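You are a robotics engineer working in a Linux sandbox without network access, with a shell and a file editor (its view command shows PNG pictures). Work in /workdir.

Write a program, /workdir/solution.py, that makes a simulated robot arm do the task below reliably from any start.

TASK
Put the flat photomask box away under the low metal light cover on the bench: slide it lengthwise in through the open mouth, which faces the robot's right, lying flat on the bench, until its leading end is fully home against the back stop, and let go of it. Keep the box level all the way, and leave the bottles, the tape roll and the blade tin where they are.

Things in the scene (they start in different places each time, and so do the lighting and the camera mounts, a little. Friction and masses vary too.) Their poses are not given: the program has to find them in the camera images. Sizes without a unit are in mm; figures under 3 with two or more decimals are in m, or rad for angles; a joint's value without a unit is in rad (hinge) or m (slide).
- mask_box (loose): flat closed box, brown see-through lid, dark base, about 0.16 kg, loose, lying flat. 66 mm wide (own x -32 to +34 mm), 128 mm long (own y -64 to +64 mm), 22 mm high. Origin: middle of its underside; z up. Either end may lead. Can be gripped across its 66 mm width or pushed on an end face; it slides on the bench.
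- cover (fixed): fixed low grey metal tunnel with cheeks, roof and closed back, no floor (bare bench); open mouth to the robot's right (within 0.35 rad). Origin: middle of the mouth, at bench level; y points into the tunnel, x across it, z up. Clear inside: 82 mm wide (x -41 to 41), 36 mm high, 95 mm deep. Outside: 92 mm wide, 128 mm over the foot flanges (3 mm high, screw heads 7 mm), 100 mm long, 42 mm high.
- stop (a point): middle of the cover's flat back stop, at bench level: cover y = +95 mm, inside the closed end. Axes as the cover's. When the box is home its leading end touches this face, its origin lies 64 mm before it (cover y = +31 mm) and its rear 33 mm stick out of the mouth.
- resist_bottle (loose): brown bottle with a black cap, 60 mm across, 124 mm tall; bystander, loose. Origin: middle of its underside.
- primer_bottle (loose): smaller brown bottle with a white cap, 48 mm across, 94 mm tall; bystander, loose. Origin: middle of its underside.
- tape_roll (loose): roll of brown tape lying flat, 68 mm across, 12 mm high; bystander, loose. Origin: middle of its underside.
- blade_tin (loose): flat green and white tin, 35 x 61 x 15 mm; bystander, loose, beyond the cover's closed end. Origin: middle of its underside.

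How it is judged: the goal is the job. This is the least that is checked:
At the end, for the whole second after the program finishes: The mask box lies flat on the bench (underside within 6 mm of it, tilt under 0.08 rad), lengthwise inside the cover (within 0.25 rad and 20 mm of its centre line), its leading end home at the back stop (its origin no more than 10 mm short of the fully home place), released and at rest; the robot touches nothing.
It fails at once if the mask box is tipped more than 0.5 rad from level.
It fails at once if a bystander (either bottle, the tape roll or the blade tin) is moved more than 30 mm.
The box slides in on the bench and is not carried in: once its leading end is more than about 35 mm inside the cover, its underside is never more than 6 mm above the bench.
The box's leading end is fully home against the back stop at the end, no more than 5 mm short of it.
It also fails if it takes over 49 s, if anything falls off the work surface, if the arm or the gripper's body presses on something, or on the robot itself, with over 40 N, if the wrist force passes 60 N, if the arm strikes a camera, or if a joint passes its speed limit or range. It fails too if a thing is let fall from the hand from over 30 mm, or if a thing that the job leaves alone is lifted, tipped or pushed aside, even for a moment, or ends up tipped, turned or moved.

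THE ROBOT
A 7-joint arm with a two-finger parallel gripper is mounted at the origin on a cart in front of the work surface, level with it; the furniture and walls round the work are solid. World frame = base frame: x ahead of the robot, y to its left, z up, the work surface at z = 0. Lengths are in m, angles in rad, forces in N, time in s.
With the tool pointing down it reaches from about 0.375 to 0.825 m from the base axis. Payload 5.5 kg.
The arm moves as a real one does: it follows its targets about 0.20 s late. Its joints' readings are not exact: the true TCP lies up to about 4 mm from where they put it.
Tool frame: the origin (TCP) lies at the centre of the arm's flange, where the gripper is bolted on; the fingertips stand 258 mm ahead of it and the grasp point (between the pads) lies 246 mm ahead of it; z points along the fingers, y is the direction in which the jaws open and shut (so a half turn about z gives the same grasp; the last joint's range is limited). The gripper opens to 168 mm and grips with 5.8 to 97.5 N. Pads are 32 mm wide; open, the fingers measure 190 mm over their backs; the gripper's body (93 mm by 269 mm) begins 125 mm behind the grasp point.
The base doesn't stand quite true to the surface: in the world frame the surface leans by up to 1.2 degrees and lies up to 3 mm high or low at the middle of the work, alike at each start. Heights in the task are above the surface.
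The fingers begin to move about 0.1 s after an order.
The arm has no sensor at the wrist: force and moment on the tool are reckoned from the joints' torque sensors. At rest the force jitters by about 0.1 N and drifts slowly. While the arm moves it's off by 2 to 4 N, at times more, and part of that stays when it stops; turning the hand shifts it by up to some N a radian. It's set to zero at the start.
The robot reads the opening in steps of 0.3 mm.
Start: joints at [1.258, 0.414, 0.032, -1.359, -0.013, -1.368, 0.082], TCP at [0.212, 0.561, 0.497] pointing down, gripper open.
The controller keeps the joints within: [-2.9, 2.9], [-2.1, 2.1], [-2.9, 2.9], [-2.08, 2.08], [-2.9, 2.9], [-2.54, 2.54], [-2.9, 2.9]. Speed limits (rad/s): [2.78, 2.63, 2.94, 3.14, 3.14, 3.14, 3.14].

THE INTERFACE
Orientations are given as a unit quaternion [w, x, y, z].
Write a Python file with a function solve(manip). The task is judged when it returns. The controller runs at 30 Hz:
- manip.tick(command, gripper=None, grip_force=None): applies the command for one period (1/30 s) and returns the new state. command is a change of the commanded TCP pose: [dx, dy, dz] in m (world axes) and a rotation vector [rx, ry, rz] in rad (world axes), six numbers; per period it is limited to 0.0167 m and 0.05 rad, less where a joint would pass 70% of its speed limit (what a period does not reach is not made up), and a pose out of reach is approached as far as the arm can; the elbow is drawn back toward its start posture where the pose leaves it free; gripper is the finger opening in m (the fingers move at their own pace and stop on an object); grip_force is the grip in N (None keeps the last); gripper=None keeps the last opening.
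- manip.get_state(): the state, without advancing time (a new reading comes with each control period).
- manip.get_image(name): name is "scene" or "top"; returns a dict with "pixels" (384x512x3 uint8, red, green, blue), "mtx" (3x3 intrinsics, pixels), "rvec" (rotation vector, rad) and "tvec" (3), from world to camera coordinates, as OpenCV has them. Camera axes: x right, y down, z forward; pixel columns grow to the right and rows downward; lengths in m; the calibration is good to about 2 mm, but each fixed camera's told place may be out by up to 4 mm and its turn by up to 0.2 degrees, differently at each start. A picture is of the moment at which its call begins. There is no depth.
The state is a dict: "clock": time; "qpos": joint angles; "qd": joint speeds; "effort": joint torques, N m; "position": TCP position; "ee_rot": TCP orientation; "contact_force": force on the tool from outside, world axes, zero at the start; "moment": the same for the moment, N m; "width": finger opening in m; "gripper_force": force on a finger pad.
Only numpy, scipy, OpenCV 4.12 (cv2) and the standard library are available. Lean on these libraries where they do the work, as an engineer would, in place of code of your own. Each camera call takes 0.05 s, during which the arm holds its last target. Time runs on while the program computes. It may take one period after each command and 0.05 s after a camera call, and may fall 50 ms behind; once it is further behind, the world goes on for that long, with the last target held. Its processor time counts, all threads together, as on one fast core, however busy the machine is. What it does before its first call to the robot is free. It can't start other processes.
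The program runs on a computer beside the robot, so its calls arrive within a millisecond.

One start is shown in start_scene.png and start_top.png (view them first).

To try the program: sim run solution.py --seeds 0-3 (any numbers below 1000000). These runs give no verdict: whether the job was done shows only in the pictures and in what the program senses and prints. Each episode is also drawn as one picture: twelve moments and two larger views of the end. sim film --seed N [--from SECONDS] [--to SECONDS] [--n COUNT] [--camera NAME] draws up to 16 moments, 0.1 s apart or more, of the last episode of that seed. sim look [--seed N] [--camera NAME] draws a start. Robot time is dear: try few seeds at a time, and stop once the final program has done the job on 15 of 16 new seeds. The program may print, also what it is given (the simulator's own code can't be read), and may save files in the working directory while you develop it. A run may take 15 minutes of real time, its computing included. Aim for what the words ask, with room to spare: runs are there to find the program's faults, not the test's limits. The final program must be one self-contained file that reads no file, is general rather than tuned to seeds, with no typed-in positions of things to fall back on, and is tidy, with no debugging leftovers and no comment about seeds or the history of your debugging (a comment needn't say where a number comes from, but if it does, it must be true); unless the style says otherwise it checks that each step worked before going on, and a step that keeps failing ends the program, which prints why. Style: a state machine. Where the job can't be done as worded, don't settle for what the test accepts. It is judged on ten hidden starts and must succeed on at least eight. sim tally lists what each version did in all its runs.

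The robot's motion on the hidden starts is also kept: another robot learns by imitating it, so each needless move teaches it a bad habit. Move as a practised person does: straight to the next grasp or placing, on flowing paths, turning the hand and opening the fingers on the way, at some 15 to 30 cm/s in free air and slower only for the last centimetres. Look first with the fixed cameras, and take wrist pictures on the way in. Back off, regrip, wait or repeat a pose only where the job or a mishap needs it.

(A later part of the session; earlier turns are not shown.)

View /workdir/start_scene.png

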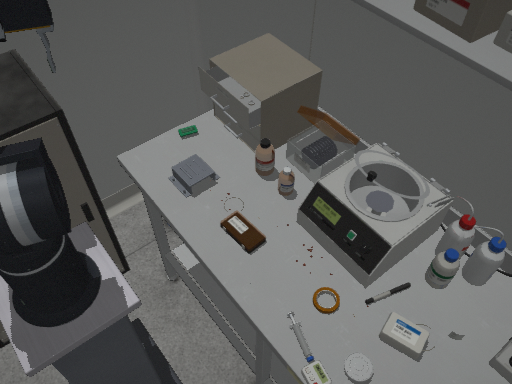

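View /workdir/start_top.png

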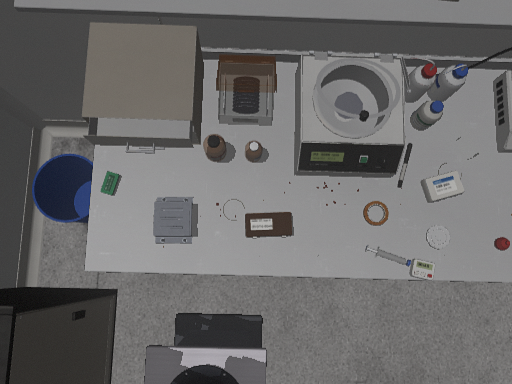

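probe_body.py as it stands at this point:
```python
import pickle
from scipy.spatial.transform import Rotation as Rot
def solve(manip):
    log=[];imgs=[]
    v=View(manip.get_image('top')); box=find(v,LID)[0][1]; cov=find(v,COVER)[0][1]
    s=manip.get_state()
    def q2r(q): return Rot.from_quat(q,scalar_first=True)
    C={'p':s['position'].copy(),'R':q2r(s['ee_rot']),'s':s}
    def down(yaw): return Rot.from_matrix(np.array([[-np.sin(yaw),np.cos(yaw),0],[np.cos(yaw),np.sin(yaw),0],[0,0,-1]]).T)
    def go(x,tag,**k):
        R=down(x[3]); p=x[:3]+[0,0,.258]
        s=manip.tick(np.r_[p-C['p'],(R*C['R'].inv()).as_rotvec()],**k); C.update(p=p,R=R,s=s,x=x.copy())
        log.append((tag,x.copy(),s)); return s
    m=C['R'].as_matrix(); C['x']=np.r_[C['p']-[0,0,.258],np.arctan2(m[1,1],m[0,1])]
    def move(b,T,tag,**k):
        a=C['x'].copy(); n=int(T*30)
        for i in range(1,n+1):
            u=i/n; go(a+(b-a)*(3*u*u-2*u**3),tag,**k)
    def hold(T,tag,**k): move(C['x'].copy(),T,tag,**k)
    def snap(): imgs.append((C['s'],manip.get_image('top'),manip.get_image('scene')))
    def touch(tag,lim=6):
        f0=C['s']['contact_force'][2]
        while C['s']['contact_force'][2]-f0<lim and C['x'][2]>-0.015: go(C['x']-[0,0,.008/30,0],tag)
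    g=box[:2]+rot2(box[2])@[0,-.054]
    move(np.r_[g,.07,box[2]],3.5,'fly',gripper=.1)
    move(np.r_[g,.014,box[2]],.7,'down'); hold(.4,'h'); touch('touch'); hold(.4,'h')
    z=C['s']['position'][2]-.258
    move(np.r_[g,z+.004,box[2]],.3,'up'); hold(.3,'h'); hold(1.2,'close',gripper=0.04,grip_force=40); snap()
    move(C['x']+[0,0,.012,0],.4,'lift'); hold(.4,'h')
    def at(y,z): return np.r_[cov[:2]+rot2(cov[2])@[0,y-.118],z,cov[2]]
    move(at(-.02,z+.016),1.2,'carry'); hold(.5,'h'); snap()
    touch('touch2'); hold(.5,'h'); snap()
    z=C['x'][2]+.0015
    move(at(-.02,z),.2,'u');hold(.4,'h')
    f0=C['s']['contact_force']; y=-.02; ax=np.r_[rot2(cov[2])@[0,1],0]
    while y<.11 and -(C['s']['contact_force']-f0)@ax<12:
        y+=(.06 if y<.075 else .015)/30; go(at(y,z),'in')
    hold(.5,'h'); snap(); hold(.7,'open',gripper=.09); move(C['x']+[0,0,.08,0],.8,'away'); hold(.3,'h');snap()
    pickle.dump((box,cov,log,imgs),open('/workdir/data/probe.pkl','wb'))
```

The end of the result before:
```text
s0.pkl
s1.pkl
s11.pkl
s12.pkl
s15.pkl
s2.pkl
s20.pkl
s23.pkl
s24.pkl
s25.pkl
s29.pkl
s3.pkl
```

```bash
cd /workdir; python3 - <<'E'
s=open('probe_body.py').read()
i=s.index("    g=box[:2]")
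s=s[:i]+'''    try:
        g=box[:2]+rot2(box[2])@[0,-.060]
        move(np.r_[g,.07,box[2]],3.5,'fly',gripper=.1)
        move(np.r_[g,.009,box[2]],.7,'down'); hold(.4,'h')
        hold(1.0,'close',gripper=0.04,grip_force=12); snap()
        move(C['x']-[0,0,.0006,0],.5,'press'); hold(.6,'h')
        move(C['x']+[0,0,.004,0],1.0,'lift'); hold(.6,'h')
        z=C['x'][2]
        def at(y,z): return np.r_[cov[:2]+rot2(cov[2])@[0,y-.124],z,cov[2]]
        move(at(-.02,z),1.3,'carry'); hold(.5,'h'); snap()
        f0=C['s']['contact_force'][2]
        while C['s']['contact_force'][2]-f0<5 and C['x'][2]>0.003: go(C['x']-[0,0,.003/30,0],'touch')
        hold(.5,'h')
        z=C['x'][2]+.0006
        move(at(-.02,z),.2,'u');hold(.4,'h')
        f0=C['s']['contact_force']; y=-.02; ax=np.r_[rot2(cov[2])@[0,1],0]
        while y<.11 and -(C['s']['contact_force']-f0)@ax<9:
            y+=(.06 if y<.08 else .012)/30; go(at(y,z),'in')
        hold(.5,'h'); snap(); hold(.7,'open',gripper=.09); move(C['x']+[0,0,.08,0],.8,'away'); hold(.3,'h');snap()
    finally:
        pickle.dump((box,cov,log,imgs),open('/workdir/data/probe.pkl','wb'))
'''
s=s.replace("log.append((tag,x.copy(),s)); return s","log.append((tag,x.copy(),s)); assert np.linalg.norm(s['contact_force'])<35; return s")
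open('probe_body.py','w').write(s)
E
cat vis.py probe_body.py > probe.py; sim run probe.py --seeds 0; python3 - <<'E'
import pickle,numpy as np
from scipy.spatial.transform import Rotation as Rot
np.set_printoptions(precision=2,suppress=True,linewidth=200,sign=' ')
box,cov,log,imgs=pickle.load(open('data/probe.pkl','rb'))
for i,(t,x,s) in enumerate(log):
    if i%(6 if t=='fly' else 2): continue
    R=Rot.from_quat(s['ee_rot'],scalar_first=True); tip=s['position']+R.apply([0,0,.258])
    print(f"{s['clock']:.2f}",t,x[:3]*1e3,(tip-x[:3])*1e3,'F',s['contact_force'],'M',s['moment'],f"{s['width']*1e3:.1f} {s['gripper_force']:.1f}")
E
```

```text
seed 0: ran (16.82 s)
  peaks (forces smoothed over 0.04 s; joint_speed as a share of its limit): {'wrist_N': 25.78, 'joint_speed': 0.39}
seed 0 drawn, picture: /workdir/pics/film_14_0.png
1 run
0.08 fly [ 212.41  560.94  237.95] [-0.2   0.02  0.04] F [-0.12 -0.25  0.09] M [-0.01 -0.01 -0.  ] 167.7 0.0
0.28 fly [ 216.04  551.43  235.86] [-4.01  8.93  1.79] F [-0.09 -1.82  0.29] M [-0.27  0.02  0.06] 147.5 0.0
0.48 fly [ 224.6   528.97  230.91] [-9.6  21.09  3.59] F [-1.03  2.06 -2.84] M [ 0.25  0.06 -0.05] 105.7 0.0
0.68 fly [ 237.46  495.26  223.48] [-11.74  30.84   7.28] F [-2.6   2.69 -1.76] M [ 0.39  0.35 -0.02] 100.1 0.0
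0.88 fly [ 253.95  452.02  213.96] [-15.07  40.02   9.52] F [-2.36  0.73 -0.1 ] M [ 0.08  0.37  0.05] 100.1 0.0
1.08 fly [ 273.43  400.95  202.71] [-17.85  47.59  11.34] F [-2.23  1.07 -0.97] M [ 0.13  0.33  0.02] 100.1 0.0
1.28 fly [ 295.25  343.77  190.12] [-20.    53.57  12.85] F [-2.77  1.61  0.13] M [ 0.26  0.48  0.  ] 100.1 0.0
1.48 fly [ 318.74  282.17  176.55] [-21.56  57.97  13.92] F [-2.58  0.72 -1.68] M [ 0.06  0.33  0.03] 100.1 0.0
1.68 fly [ 343.27  217.86  162.39] [-22.53  60.86  14.64] F [-2.94  0.89  0.02] M [ 0.1   0.47  0.02] 100.1 0.0
1.88 fly [ 368.18  152.56  148.  ] [-22.94  62.32  15.06] F [-2.19  0.99 -1.96] M [ 0.15  0.33 -0.03] 100.1 0.0
2.08 fly [ 392.81   87.97  133.78] [-22.09  62.79  16.92] F [-2.6   1.29 -0.83] M [ 0.23  0.39 -0.04] 100.1 0.0
2.28 fly [ 416.53   25.8   120.08] [-23.55  59.95  15.12] F [-1.66  3.78 -1.19] M [ 0.65  0.21 -0.18] 100.1 0.0
2.48 fly [438.66 -32.24 107.3 ] [-23.49  56.05  13.79] F [-2.27 -0.27 -3.05] M [-0.07  0.23  0.03] 100.1 0.0
2.68 fly [458.58 -84.45  95.8 ] [-22.01  48.4   13.1 ] F [-3.5  -1.06 -1.77] M [-0.15  0.5   0.04] 100.1 0.0
2.88 fly [ 475.61 -129.11   85.96] [-20.03  40.41  11.84] F [-1.65  1.12 -0.74] M [ 0.19  0.24 -0.05] 100.1 0.0
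3.08 fly [ 489.12 -164.52   78.16] [-17.01  31.65  10.01] F [-2.92  0.41 -1.23] M [ 0.11  0.45 -0.04] 100.1 0.0
3.28 fly [ 498.45 -188.98   72.78] [-11.79  22.17   7.57] F [-3.86  1.54 -0.65] M [ 0.27  0.61 -0.08] 100.1 0.0
3.48 fly [ 502.95 -200.77   70.18] [-6.15  9.61  4.89] F [-4.58  1.2   0.37] M [ 0.27  0.81 -0.11] 100.1 0.0
3.62 down [ 503.26 -201.59   68.45] [-2.25  3.    4.01] F [-3.56 -1.57 -2.9 ] M [-0.25  0.48  0.06] 100.1 0.0
3.68 down [ 503.26 -201.59   64.2 ] [-1.09  1.52  7.16] F [-3.25  0.5  -1.32] M [ 0.1   0.53 -0.05] 100.1 0.0
3.75 down [ 503.26 -201.59   57.91] [-0.95  1.18 12.25] F [-4.17  1.04 -2.81] M [ 0.18  0.59 -0.07] 100.1 0.0
3.82 down [ 503.26 -201.59   50.19] [-0.38  1.28 18.23] F [-2.99 -0.64  0.71] M [-0.17  0.48  0.06] 100.1 0.0
3.88 down [ 503.26 -201.59   41.68] [  1.96   0.64  22.93] F [-2.16 -0.65  0.84] M [-0.08  0.39  0.03] 100.1 0.0
3.95 down [ 503.26 -201.59   33.01] [  2.31   0.59  25.06] F [-4.25  0.09  0.85] M [ 0.01  0.76 -0.01] 100.1 0.0
4.02 down [ 503.26 -201.59   24.81] [  1.32   0.79  24.82] F [-3.85  2.85  0.24] M [ 0.45  0.61 -0.14] 100.1 0.0
4.08 down [ 503.26 -201.59   17.73] [  0.22   0.78  22.82] F [-2.78  0.31 -0.64] M [ 0.04  0.42 -0.01] 100.1 0.0
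4.15 down [ 503.26 -201.59   12.38] [-0.44  0.57 19.38] F [-3.46  2.49 -0.17] M [ 0.4   0.55 -0.11] 100.1 0.0
4.22 down [ 503.26 -201.59    9.4 ] [-0.87  0.43 14.4 ] F [-1.28  0.79 -0.76] M [ 0.11  0.22 -0.04] 100.1 0.0
4.28 h [ 503.26 -201.59    9.  ] [-1.16  0.4   8.28] F [-3.16  0.18 -2.42] M [ 0.04  0.46 -0.01] 100.1 0.0
4.35 h [ 503.26 -201.59    9.  ] [-1.24  0.64  3.75] F [-4.88 -1.02 -4.02] M [-0.15  0.66  0.05] 100.1 0.0
4.42 h [ 503.26 -201.59    9.  ] [-1.04  0.81  1.46] F [-4.63  0.66 -2.98] M [ 0.08  0.69 -0.02] 100.1 0.0
4.48 h [ 503.26 -201.59    9.  ] [-0.63  0.53  0.72] F [-3.77  0.39 -0.55] M [ 0.04  0.61 -0.02] 100.1 0.0
4.55 h [ 503.26 -201.59    9.  ] [-0.39  0.38  0.26] F [-3.47 -0.22  0.3 ] M [-0.05  0.59  0.01] 100.1 0.0
4.62 h [ 503.26 -201.59    9.  ] [-0.47  0.37 -0.23] F [-4.6  -0.29 -0.07] M [-0.04  0.75  0.01] 100.1 0.0
4.68 close [ 503.26 -201.59    9.  ] [-0.72  0.47 -0.71] F [-4.67 -0.07 -0.31] M [-0.01  0.72  0.01] 100.1 0.0
4.75 close [ 503.26 -201.59    9.  ] [-0.82  0.52 -0.87] F [-4.15 -0.08 -0.01] M [ 0.    0.71 -0.  ] 100.1 0.0
4.82 close [ 503.26 -201.59    9.  ] [-0.68  0.48 -0.62] F [-4.24  0.13 -0.54] M [-0.01  0.69 -0.  ] 92.7 0.0
4.88 close [ 503.26 -201.59    9.  ] [-0.44  0.42 -0.24] F [-4.27  0.17 -0.69] M [ 0.01  0.67 -0.01] 79.9 0.0
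4.95 close [ 503.26 -201.59    9.  ] [-0.26  0.34  0.13] F [-5.03  0.87 -1.25] M [ 0.36  0.48 -0.04] 65.8 12.5
5.02 close [ 503.26 -201.59    9.  ] [-0.13  0.32  0.37] F [-5.06  0.42 -2.41] M [ 0.06  0.79  0.01] 65.8 12.0
5.08 close [ 503.26 -201.59    9.  ] [-0.15  0.31  0.42] F [-4.64  0.22 -2.02] M [ 0.    0.75  0.01] 65.8 12.0
5.15 close [ 503.26 -201.59    9.  ] [-0.13  0.31  0.46] F [-4.93  0.14 -2.23] M [-0.02  0.79  0.01] 65.8 12.0
5.22 close [ 503.26 -201.59    9.  ] [-0.09  0.32  0.47] F [-4.95 -0.08 -1.92] M [-0.04  0.83  0.03] 65.8 12.0
5.28 close [ 503.26 -201.59    9.  ] [-0.1   0.31  0.47] F [-4.8  -0.03 -2.19] M [-0.03  0.8   0.02] 65.8 12.0
5.35 close [ 503.26 -201.59    9.  ] [-0.1   0.3   0.47] F [-4.77  0.34 -1.84] M [-0.03  0.8   0.03] 65.8 12.0
5.42 close [ 503.26 -201.59    9.  ] [-0.07  0.27  0.5 ] F [-4.87  0.11 -2.13] M [-0.03  0.8   0.03] 65.8 12.0
5.48 close [ 503.26 -201.59    9.  ] [-0.07  0.29  0.51] F [-4.78  0.06 -2.16] M [-0.04  0.77  0.02] 65.8 12.0
5.55 close [ 503.26 -201.59    9.  ] [-0.06  0.28  0.51] F [-4.73 -0.17 -1.9 ] M [-0.05  0.77  0.01] 65.8 12.0
5.62 close [ 503.26 -201.59    9.  ] [-0.03  0.28  0.55] F [-4.94 -0.04 -1.96] M [-0.05  0.79  0.03] 65.8 12.0
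5.78 press [ 503.26 -201.59    8.99] [-0.03  0.3   0.54] F [-4.86 -0.13 -2.24] M [-0.07  0.78  0.01] 65.8 12.0
5.85 press [ 503.26 -201.59    8.94] [-0.04  0.32  0.61] F [-4.86  0.31 -2.37] M [ 0.02  0.77  0.  ] 65.8 12.0
5.92 press [ 503.26 -201.59    8.84] [-0.03  0.25  0.71] F [-4.44 -0.03 -2.33] M [-0.06  0.71  0.  ] 65.8 12.0
5.98 press [ 503.26 -201.59    8.73] [-0.01  0.24  0.78] F [-4.69  0.04 -2.12] M [-0.01  0.71 -0.03] 65.8 12.0
6.05 press [ 503.26 -201.59    8.61] [-0.02  0.23  0.82] F [-4.67 -0.05 -2.18] M [-0.03  0.7  -0.01] 65.8 12.0
6.12 press [ 503.26 -201.59    8.51] [ 0.02  0.24  0.85] F [-4.43  0.37 -2.8 ] M [ 0.02  0.67 -0.02] 65.8 12.0
6.18 press [ 503.26 -201.59    8.43] [-0.01  0.28  0.8 ] F [-4.14  0.32 -2.49] M [ 0.03  0.61 -0.02] 65.8 12.0
6.25 press [ 503.26 -201.59    8.4 ] [ 0.02  0.28  0.77] F [-3.91  0.65  1.21] M [ 0.12  0.67  0.  ] 65.8 12.0
6.32 h [ 503.26 -201.59    8.4 ] [ 0.05  0.28  0.77] F [-4.17  0.77  1.35] M [ 0.19  0.81  0.  ] 65.8 12.0
6.38 h [ 503.26 -201.59    8.4 ] [ 0.04  0.25  0.77] F [-4.28  1.13  3.12] M [ 0.26  0.86  0.  ] 65.8 12.0
6.45 h [ 503.26 -201.59    8.4 ] [ 0.01  0.27  0.74] F [-4.48  1.23  3.99] M [ 0.27  0.92  0.  ] 65.8 12.0
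6.52 h [ 503.26 -201.59    8.4 ] [ 0.02  0.28  0.76] F [-4.45  1.13  4.01] M [ 0.28  0.94 -0.  ] 65.8 12.0
6.58 h [ 503.26 -201.59    8.4 ] [ 0.03  0.28  0.76] F [-4.35  1.26  4.3 ] M [ 0.3   0.93  0.  ] 65.8 12.0
6.65 h [ 503.26 -201.59    8.4 ] [ 0.02  0.27  0.76] F [-4.59  1.15  4.06] M [ 0.3   0.94 -0.  ] 65.8 12.0
6.72 h [ 503.26 -201.59    8.4 ] [ 0.05  0.26  0.75] F [-4.74  1.11  4.16] M [ 0.3   0.94 -0.01] 65.8 12.0
6.78 h [ 503.26 -201.59    8.4 ] [-0.    0.26  0.75] F [-4.65  1.37  4.28] M [ 0.3   0.95  0.  ] 65.8 12.0
6.85 h [ 503.26 -201.59    8.4 ] [ 0.    0.26  0.76] F [-4.42  1.2   4.35] M [ 0.29  0.96 -0.01] 65.8 12.0
6.92 lift [ 503.26 -201.59    8.45] [ 0.01  0.25  0.71] F [-4.69  1.17  4.22] M [ 0.3   0.97 -0.01] 65.8 12.0
6.98 lift [ 503.26 -201.59    8.59] [-0.01  0.23  0.57] F [-4.68  1.28  4.05] M [ 0.29  0.96  0.  ] 65.8 12.0
7.05 lift [ 503.26 -201.59    8.82] [ 0.02  0.27  0.37] F [-4.41  0.84  2.78] M [ 0.21  0.9  -0.  ] 65.8 12.0
7.12 lift [ 503.26 -201.59    9.1 ] [ 0.02  0.24  0.09] F [-4.23  0.69  0.48] M [ 0.16  0.77 -0.01] 65.8 12.0
7.18 lift [ 503.26 -201.59    9.44] [ 0.05  0.28 -0.2 ] F [-3.98  0.45 -2.35] M [ 0.01  0.58 -0.03] 65.8 12.0
7.25 lift [ 503.26 -201.59    9.81] [ 0.02  0.26 -0.49] F [-3.91  0.53 -3.32] M [ 0.07  0.58  0.  ] 65.8 12.0
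7.32 lift [ 503.26 -201.59   10.2 ] [ 0.16  0.22 -0.66] F [-3.7  -0.1  -3.19] M [-0.03  0.52  0.03] 65.8 12.0
7.38 lift [ 503.26 -201.59   10.6 ] [ 0.48  0.11 -0.7 ] F [-3.29 -0.39 -3.17] M [-0.08  0.5   0.01] 65.8 12.0
7.45 lift [ 503.26 -201.59   10.99] [ 0.8  -0.05 -0.65] F [-2.75 -1.3  -4.11] M [-0.29  0.35  0.07] 65.8 12.0
7.52 lift [ 503.26 -201.59   11.36] [ 1.16 -0.18 -0.6 ] F [-2.09  0.21 -3.47] M [-0.04  0.24 -0.01] 65.8 12.0
7.58 lift [ 503.26 -201.59   11.7 ] [ 1.52 -0.28 -0.49] F [-1.78  0.74 -3.64] M [ 0.04  0.18 -0.04] 65.8 12.0
7.65 lift [ 503.26 -201.59   11.98] [ 1.59 -0.34 -0.35] F [-1.36  0.75 -3.57] M [ 0.06  0.12 -0.06] 65.8 12.0
7.72 lift [ 503.26 -201.59   12.21] [ 1.14 -0.16 -0.22] F [-1.35  1.42 -3.98] M [ 0.15  0.11 -0.05] 65.8 12.0
7.78 lift [ 503.26 -201.59   12.35] [ 0.89 -0.07 -0.02] F [-1.28  2.17 -4.44] M [ 0.26  0.07 -0.11] 65.8 12.0
7.85 lift [ 503.26 -201.59   12.4 ] [ 0.66  0.    0.17] F [-1.14  1.3  -3.46] M [ 0.14  0.05 -0.06] 65.8 12.0
7.92 h [ 503.26 -201.59   12.4 ] [ 0.33  0.14  0.29] F [-0.97  1.86 -3.42] M [ 0.18  0.03 -0.09] 65.8 12.0
7.98 h [ 503.26 -201.59   12.4 ] [ 0.17  0.2   0.39] F [-1.28  0.89 -3.42] M [ 0.07  0.12 -0.05] 65.8 12.0
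8.05 h [ 503.26 -201.59   12.4 ] [ 0.12  0.22  0.45] F [-1.04  1.43 -3.31] M [ 0.12  0.09 -0.06] 65.8 12.0
8.12 h [ 503.26 -201.59   12.4 ] [ 0.1   0.24  0.48] F [-1.15  1.31 -3.15] M [ 0.11  0.07 -0.06] 65.8 12.0
8.18 h [ 503.26 -201.59   12.4 ] [ 0.08  0.24  0.51] F [-1.07  1.05 -3.12] M [ 0.11  0.07 -0.06] 65.8 12.0
8.25 h [ 503.26 -201.59   12.4 ] [ 0.03  0.28  0.48] F [-1.44  0.88 -2.71] M [ 0.07  0.15 -0.04] 65.8 12.0
8.32 h [ 503.26 -201.59   12.4 ] [ 0.01  0.26  0.49] F [-1.44  1.21 -2.66] M [ 0.08  0.16 -0.04] 65.8 12.0
8.38 h [ 503.26 -201.59   12.4 ] [-0.02  0.27  0.5 ] F [-1.68  1.09 -2.67] M [ 0.06  0.19 -0.04] 65.8 12.0
8.45 h [ 503.26 -201.59   12.4 ] [-0.06  0.28  0.51] F [-1.52  1.11 -2.36] M [ 0.07  0.2  -0.05] 65.8 12.0
8.52 carry [ 502.96 -200.73   12.4 ] [ 0.23 -0.56  0.51] F [-1.57  0.78 -2.74] M [ 0.05  0.17 -0.04] 65.8 12.0
8.58 carry [ 502.11 -198.29   12.4 ] [ 1.04 -2.94  0.53] F [-1.52  0.78 -2.91] M [ 0.01  0.16 -0.03] 65.8 12.0
8.65 carry [ 500.77 -194.43   12.4 ] [ 1.86 -6.56  0.47] F [-1.98  0.16 -2.1 ] M [-0.05  0.32 -0.02] 65.8 12.0
8.72 carry [ 499.01 -189.35   12.4 ] [  2.42 -10.62   0.28] F [-2.12 -1.64 -2.32] M [-0.31  0.28  0.01] 65.8 12.0
8.78 carry [ 496.88 -183.23   12.4 ] [  2.86 -13.6    0.06] F [-2.01 -1.39 -1.63] M [-0.31  0.34  0.05] 65.8 12.0
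8.85 carry [ 494.45 -176.24   12.4 ] [  3.36 -15.96  -0.04] F [-3.01  0.02 -1.73] M [-0.09  0.48  0.  ] 65.8 12.0
8.92 carry [ 491.79 -168.57   12.4 ] [  4.21 -18.47  -0.02] F [-2.9  -1.56 -1.44] M [-0.33  0.44  0.08] 65.8 12.0
8.98 carry [ 488.95 -160.4    12.4 ] [  4.95 -20.55   0.08] F [-3.1  -1.2  -1.48] M [-0.28  0.47  0.05] 65.8 12.0
9.05 carry [ 486.   -151.92   12.4 ] [  5.51 -21.98   0.11] F [-3.91 -0.9  -3.87] M [-0.24  0.52  0.06] 65.8 12.0
9.12 carry [ 483.   -143.29   12.4 ] [  5.91 -22.92   0.15] F [-2.53 -0.79 -1.48] M [-0.2   0.42  0.04] 65.8 12.0
9.18 carry [ 480.02 -134.72   12.4 ] [  6.1  -23.34   0.16] F [-2.41 -1.1  -0.45] M [-0.26  0.41  0.09] 65.8 12.0
9.25 carry [ 477.12 -126.37   12.4 ] [  6.13 -23.23   0.21] F [-1.84 -0.42 -1.59] M [-0.17  0.27  0.04] 65.8 12.0
9.32 carry [ 474.36 -118.42   12.4 ] [  5.99 -22.64   0.25] F [-1.84  1.75 -1.26] M [ 0.21  0.32 -0.06] 65.8 12.0
9.38 carry [ 471.8  -111.07   12.4 ] [  5.6  -21.49   0.27] F [-1.84  0.42 -4.27] M [-0.11  0.21  0.02] 65.8 12.0
9.45 carry [ 469.52 -104.5    12.4 ] [  5.08 -19.9    0.29] F [-1.57 -0.05 -2.16] M [-0.11  0.22  0.03] 65.8 12.0
9.52 carry [467.56 -98.87  12.4 ] [  4.36 -17.73   0.33] F [-1.74 -0.59 -2.85] M [-0.22  0.21  0.07] 65.8 12.0
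9.58 carry [466.   -94.38  12.4 ] [  3.52 -15.06   0.35] F [-2.73  0.38 -0.96] M [-0.03  0.49  0.05] 65.8 12.0
9.65 carry [464.9  -91.21  12.4 ] [  2.37 -11.86   0.36] F [-2.36 -1.84 -1.53] M [-0.42  0.39  0.14] 65.8 12.0
9.72 carry [464.32 -89.54  12.4 ] [ 1.1  -8.22  0.38] F [-0.98 -0.12 -3.51] M [-0.19  0.06  0.04] 65.8 12.0
9.78 h [464.24 -89.32  12.4 ] [-0.27 -4.21  0.4 ] F [-1.57 -1.07 -2.31] M [-0.33  0.23  0.09] 65.8 12.0
9.85 h [464.24 -89.32  12.4 ] [-1.12 -1.35  0.41] F [ 0.02  0.97 -0.68] M [ 0.04  0.04 -0.02] 65.8 12.0
9.92 h [464.24 -89.32  12.4 ] [-0.99  0.03  0.43] F [-0.88 -0.44  0.66] M [-0.15  0.24  0.07] 65.8 12.0
9.98 h [464.24 -89.32  12.4 ] [-0.66  0.2   0.48] F [-1.29 -2.02 -0.55] M [-0.43  0.28  0.13] 65.8 12.0
10.05 h [464.24 -89.32  12.4 ] [-0.46 -0.02  0.5 ] F [-2.42 -0.58 -1.3 ] M [-0.16  0.44  0.09] 65.8 12.0
10.12 h [464.24 -89.32  12.4 ] [-0.37 -0.21  0.48] F [-1.14  0.13 -0.83] M [-0.04  0.28  0.01] 65.8 12.0
10.18 h [464.24 -89.32  12.4 ] [-0.31 -0.31  0.45] F [-0.8   0.1  -1.05] M [-0.04  0.2   0.02] 65.8 12.0
10.25 h [464.24 -89.32  12.4 ] [-0.31 -0.29  0.38] F [-1.05 -0.11 -0.88] M [-0.08  0.19  0.03] 65.8 12.0
10.42 touch [464.24 -89.32  12.2 ] [-0.12  0.03  0.63] F [-1.02 -0.13 -0.81] M [-0.09  0.19  0.04] 65.8 12.0
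10.48 touch [464.24 -89.32  12.  ] [-0.03  0.11  0.9 ] F [-0.71  0.77 -1.27] M [ 0.04  0.17  0.  ] 65.8 12.0
10.55 touch [464.24 -89.32  11.8 ] [ 0.07  0.08  1.1 ] F [-1.07  0.68 -1.29] M [ 0.    0.23  0.02] 65.8 12.0
10.62 touch [464.24 -89.32  11.6 ] [ 0.09  0.06  1.23] F [-1.06  0.63 -1.06] M [ 0.01  0.21 -0.  ] 65.8 12.0
10.68 touch [464.24 -89.32  11.4 ] [ 0.17  0.01  1.41] F [-0.52  0.47 -1.12] M [-0.02  0.16  0.  ] 65.8 12.0
10.75 touch [464.24 -89.32  11.2 ] [ 0.19 -0.03  1.53] F [-1.24  0.64 -0.9 ] M [ 0.03  0.23 -0.  ] 65.8 12.0
10.82 touch [464.24 -89.32  11.  ] [ 0.27 -0.06  1.69] F [-1.09  0.54 -0.56] M [ 0.02  0.25  0.02] 65.8 12.0
10.88 touch [464.24 -89.32  10.8 ] [ 0.3  -0.11  1.82] F [-1.26  0.9  -0.07] M [ 0.09  0.28  0.01] 65.8 12.0
10.95 touch [464.24 -89.32  10.6 ] [ 0.35 -0.14  1.95] F [-1.07  0.92 -1.05] M [ 0.08  0.22 -0.01] 65.8 12.0
11.02 touch [464.24 -89.32  10.4 ] [ 0.42 -0.2   2.11] F [-0.87  0.78 -1.36] M [ 0.05  0.17 -0.  ] 65.8 12.0
11.08 touch [464.24 -89.32  10.2 ] [ 0.5   0.01  2.19] F [-1.43  0.17 -2.  ] M [-0.03  0.26  0.02] 65.8 12.0
11.15 touch [464.24 -89.32  10.  ] [ 0.73  0.57  2.22] F [-1.99  0.07 -2.3 ] M [-0.11  0.36  0.06] 65.8 12.0
11.22 touch [464.24 -89.32   9.8 ] [ 0.94  1.18  2.22] F [-2.47  0.23 -3.46] M [-0.14  0.36  0.06] 65.8 12.0
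11.28 touch [464.24 -89.32   9.6 ] [ 1.08  1.41  2.23] F [-2.72 -0.21 -3.13] M [-0.17  0.45  0.1 ] 65.8 12.0
11.35 touch [464.24 -89.32   9.4 ] [ 0.97  1.31  2.06] F [-3.33  0.58 -3.24] M [-0.06  0.53  0.1 ] 65.8 12.0
11.42 touch [464.24 -89.32   9.2 ] [ 0.69  1.06  1.74] F [-2.51  0.04 -3.02] M [-0.08  0.38  0.06] 65.8 12.0
11.48 touch [464.24 -89.32   9.  ] [ 0.45  0.87  1.46] F [-2.23  0.3  -3.58] M [-0.09  0.32  0.05] 65.8 12.0
11.55 touch [464.24 -89.32   8.8 ] [ 0.31  0.72  1.27] F [-1.54  1.27 -2.65] M [ 0.1   0.26 -0.01] 65.8 12.0
11.62 touch [464.24 -89.32   8.6 ] [ 0.27  0.64  1.18] F [-1.76  1.28 -2.06] M [ 0.19  0.25 -0.01] 65.8 12.0
11.68 touch [464.24 -89.32   8.4 ] [ 0.24  0.62  1.21] F [-1.13  3.21  8.86] M [ 0.89  0.44 -0.05] 65.8 12.0
11.75 h [464.24 -89.32   8.4 ] [ 0.26  0.63  1.17] F [-1.28  2.34 10.41] M [ 0.76  0.52 -0.04] 65.8 12.0
11.82 h [464.24 -89.32   8.4 ] [ 0.25  0.6   1.14] F [-2.86  2.86 11.16] M [ 0.92  1.05 -0.  ] 65.8 12.0
11.88 h [464.24 -89.32   8.4 ] [ 0.26  0.62  1.11] F [-2.63  2.72 11.47] M [ 0.85  0.89  0.01] 65.8 12.0
11.95 h [464.24 -89.32   8.4 ] [ 0.28  0.57  1.08] F [-2.18  2.97 12.38] M [ 0.92  0.9  -0.01] 65.8 12.0
12.02 h [464.24 -89.32   8.4 ] [ 0.27  0.56  1.05] F [-1.86  2.54 12.69] M [ 0.78  0.79  0.03] 65.8 12.0
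12.08 h [464.24 -89.32   8.4 ] [ 0.32  0.57  1.06] F [-2.26  2.47 12.65] M [ 0.8   0.84  0.03] 65.8 12.0
12.15 h [464.24 -89.32   8.4 ] [ 0.3   0.55  1.04] F [-2.17  2.53 12.24] M [ 0.78  0.82  0.03] 65.8 12.0
12.22 u [464.24 -89.32   8.44] [ 0.3   0.59  0.97] F [-3.07  3.07 14.18] M [ 0.88  1.    0.04] 65.8 12.0
12.28 u [464.24 -89.32   8.7 ] [ 0.3   0.54  0.69] F [-3.26  2.99 13.94] M [ 0.91  1.06  0.06] 65.8 12.0
12.35 u [464.24 -89.32   8.96] [ 0.3   0.54  0.43] F [-3.84  3.68 16.18] M [ 1.1   1.24  0.04] 65.8 12.0
12.42 h [464.24 -89.32   9.  ] [ 0.35  0.56  0.41] F [-4.59  4.19 17.47] M [ 1.23  1.41  0.05] 65.8 12.0
12.48 h [464.24 -89.32   9.  ] [ 0.31  0.53  0.38] F [-3.63  3.89 16.05] M [ 1.04  1.13  0.06] 65.8 12.0
12.55 h [464.24 -89.32   9.  ] [ 0.34  0.52  0.38] F [-3.57  4.23 16.96] M [ 1.2   1.1   0.05] 65.8 12.0
12.62 h [464.24 -89.32   9.  ] [ 0.36  0.48  0.39] F [-4.09  4.75 19.06] M [ 1.34  1.29  0.03] 65.8 12.0
12.68 h [464.24 -89.32   9.  ] [ 0.34  0.52  0.36] F [-4.79  5.25 21.01] M [ 1.45  1.45  0.04] 65.8 12.0
12.75 h [464.24 -89.32   9.  ] [ 0.35  0.51  0.34] F [-4.48  4.87 20.57] M [ 1.33  1.23  0.06] 65.8 12.0
12.82 in [464.92 -87.43   9.  ] [-0.29 -1.43  0.35] F [-4.37  5.64 22.23] M [ 1.51  1.26 -0.01] 65.8 12.0
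12.88 in [466.26 -83.67   9.  ] [-1.65 -5.15  0.32] F [-5.31  5.58 24.45] M [ 1.45  1.46  0.09] 65.8 12.0
12.95 in [467.6 -79.9   9. ] [-2.89 -8.98  0.34] F [-2.39  1.16 22.01] M [ 0.43  0.7   0.12] 65.8 12.0
13.02 in [468.95 -76.13   9.  ] [ -4.12 -12.42   0.39] F [-1.33 -5.52 13.96] M [-1.25  0.57  0.05] 65.8 12.0
13.08 h [468.95 -76.13   9.  ] [ -3.69 -10.22   0.38] F [-1.11 -4.29 18.05] M [-1.04  0.53 -0.03] 65.8 12.0
13.15 h [468.95 -76.13   9.  ] [-3.08 -7.39  0.35] F [-1.62 -6.19 21.72] M [-1.66  0.5  -0.02] 65.8 12.0
13.22 h [468.95 -76.13   9.  ] [-2.63 -5.31  0.33] F [-2.66 -7.21 22.13] M [-1.92  0.6   0.04] 65.8 12.0
13.28 h [468.95 -76.13   9.  ] [-2.32 -4.21  0.34] F [-3.98 -8.84 20.98] M [-2.15  0.85  0.15] 65.8 12.0
13.35 h [468.95 -76.13   9.  ] [-2.18 -3.85  0.33] F [-5.44 -8.7  22.71] M [-2.13  1.19  0.19] 65.8 12.0
13.42 h [468.95 -76.13   9.  ] [-2.2  -3.9   0.32] F [-6.52 -8.52 24.1 ] M [-2.07  1.46  0.23] 65.8 12.1
13.48 h [468.95 -76.13   9.  ] [-2.16 -3.85  0.32] F [-6.56 -7.9  22.89] M [-1.95  1.45  0.23] 65.8 12.0
13.65 open [468.95 -76.13   9.  ] [-2.08 -3.63  0.27] F [-5.66 -8.7  22.65] M [-2.16  1.27  0.17] 65.8 12.0
13.72 open [468.95 -76.13   9.  ] [-2.05 -3.53  0.26] F [-5.05 -8.61 21.39] M [-2.11  1.06  0.15] 65.8 12.0
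13.78 open [468.95 -76.13   9.  ] [-2.07 -2.95  0.  ] F [-2.56  0.27 -1.48] M [-0.08  0.32  0.07] 73.2 0.0
13.85 open [468.95 -76.13   9.  ] [-1.98 -2.42 -0.22] F [-1.62 -0.31  0.13] M [-0.08  0.29  0.05] 84.7 0.0
13.92 open [468.95 -76.13   9.  ] [-1.93 -1.98 -0.32] F [-2.59 -0.13 -0.18] M [-0.05  0.41  0.09] 88.6 0.0
13.98 open [468.95 -76.13   9.  ] [-1.77 -1.56 -0.3 ] F [-3.11  0.58  0.33] M [ 0.11  0.53  0.05] 89.6 0.0
14.05 open [468.95 -76.13   9.  ] [-1.18 -1.06 -0.15] F [-2.38  1.27 -0.41] M [ 0.18  0.35 -0.  ] 89.9 0.0
14.12 open [468.95 -76.13   9.  ] [-0.53 -0.65  0.03] F [-2.24  0.53 -0.31] M [ 0.12  0.38  0.03] 89.9 0.0
14.18 open [468.95 -76.13   9.  ] [-0.06 -0.3   0.13] F [-1.92  0.33  0.12] M [ 0.06  0.34  0.05] 90.1 0.0
14.25 open [468.95 -76.13   9.  ] [ 0.14 -0.05  0.17] F [-2.42  0.83  0.14] M [ 0.12  0.4   0.03] 90.1 0.0
14.32 open [468.95 -76.13   9.  ] [ 0.27  0.12  0.16] F [-2.75  0.61 -0.13] M [ 0.09  0.44  0.05] 90.1 0.0
14.38 away [468.95 -76.13  10.57] [ 0.32  0.23 -1.42] F [-2.6   0.2  -0.33] M [ 0.03  0.42  0.07] 90.1 0.0
14.45 away [468.95 -76.13  14.93] [ 0.43  0.35 -5.77] F [-2.6  -0.11 -0.23] M [-0.02  0.39  0.07] 90.1 0.0
14.52 away [468.95 -76.13  21.5 ] [ -0.18   0.59 -12.11] F [-2.1  -0.07 -0.89] M [-0.04  0.32  0.08] 90.1 0.0
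14.58 away [468.95 -76.13  29.74] [ -1.29   1.06 -18.69] F [-1.61 -0.3  -3.61] M [-0.15  0.16  0.05] 90.1 0.0
14.65 away [468.95 -76.13  39.09] [ -1.56   2.08 -23.79] F [-0.46  0.75 -4.82] M [ 0.04 -0.09 -0.03] 90.1 0.0
14.72 away [468.95 -76.13  49.  ] [ -0.85   2.92 -26.65] F [-2.02  1.83 -2.26] M [ 0.25  0.28  0.01] 90.1 0.0
14.78 away [468.95 -76.13  58.91] [ -0.03   2.65 -27.35] F [-0.26  0.98 -2.02] M [ 0.09 -0.03 -0.01] 90.1 0.0
14.85 away [468.95 -76.13  68.26] [  0.68   1.83 -26.47] F [-0.68  0.06 -2.33] M [-0.02  0.   -0.01] 90.1 0.0
14.92 away [468.95 -76.13  76.5 ] [  1.22   1.44 -24.49] F [-0.25 -0.34 -2.3 ] M [-0.11 -0.05  0.01] 90.1 0.0
14.98 away [468.95 -76.13  83.07] [  1.62   1.51 -21.34] F [-2.33  1.05 -1.78] M [ 0.1   0.3   0.02] 90.1 0.0
15.05 away [468.95 -76.13  87.43] [  1.89   1.62 -16.8 ] F [-1.47 -1.09  0.9 ] M [-0.19  0.29  0.09] 90.1 0.0
15.12 away [468.95 -76.13  89.  ] [  1.94   1.52 -10.78] F [-2.2   1.2  -0.24] M [ 0.18  0.34  0.01] 90.1 0.0
15.18 h [468.95 -76.13  89.  ] [ 1.89  1.22 -5.02] F [-0.95  0.46  0.26] M [ 0.02  0.13  0.01] 90.1 0.0
15.25 h [468.95 -76.13  89.  ] [ 1.64  0.93 -1.63] F [-0.29  0.12 -0.04] M [-0.04  0.01  0.01] 90.1 0.0
15.32 h [468.95 -76.13  89.  ] [ 0.98  0.65 -0.22] F [-0.08 -0.4  -0.65] M [-0.09 -0.01  0.02] 90.1 0.0
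15.38 h [468.95 -76.13  89.  ] [ 0.11  0.36  0.04] F [-1.59 -0.87 -2.21] M [-0.22  0.16  0.07] 90.1 0.0
```

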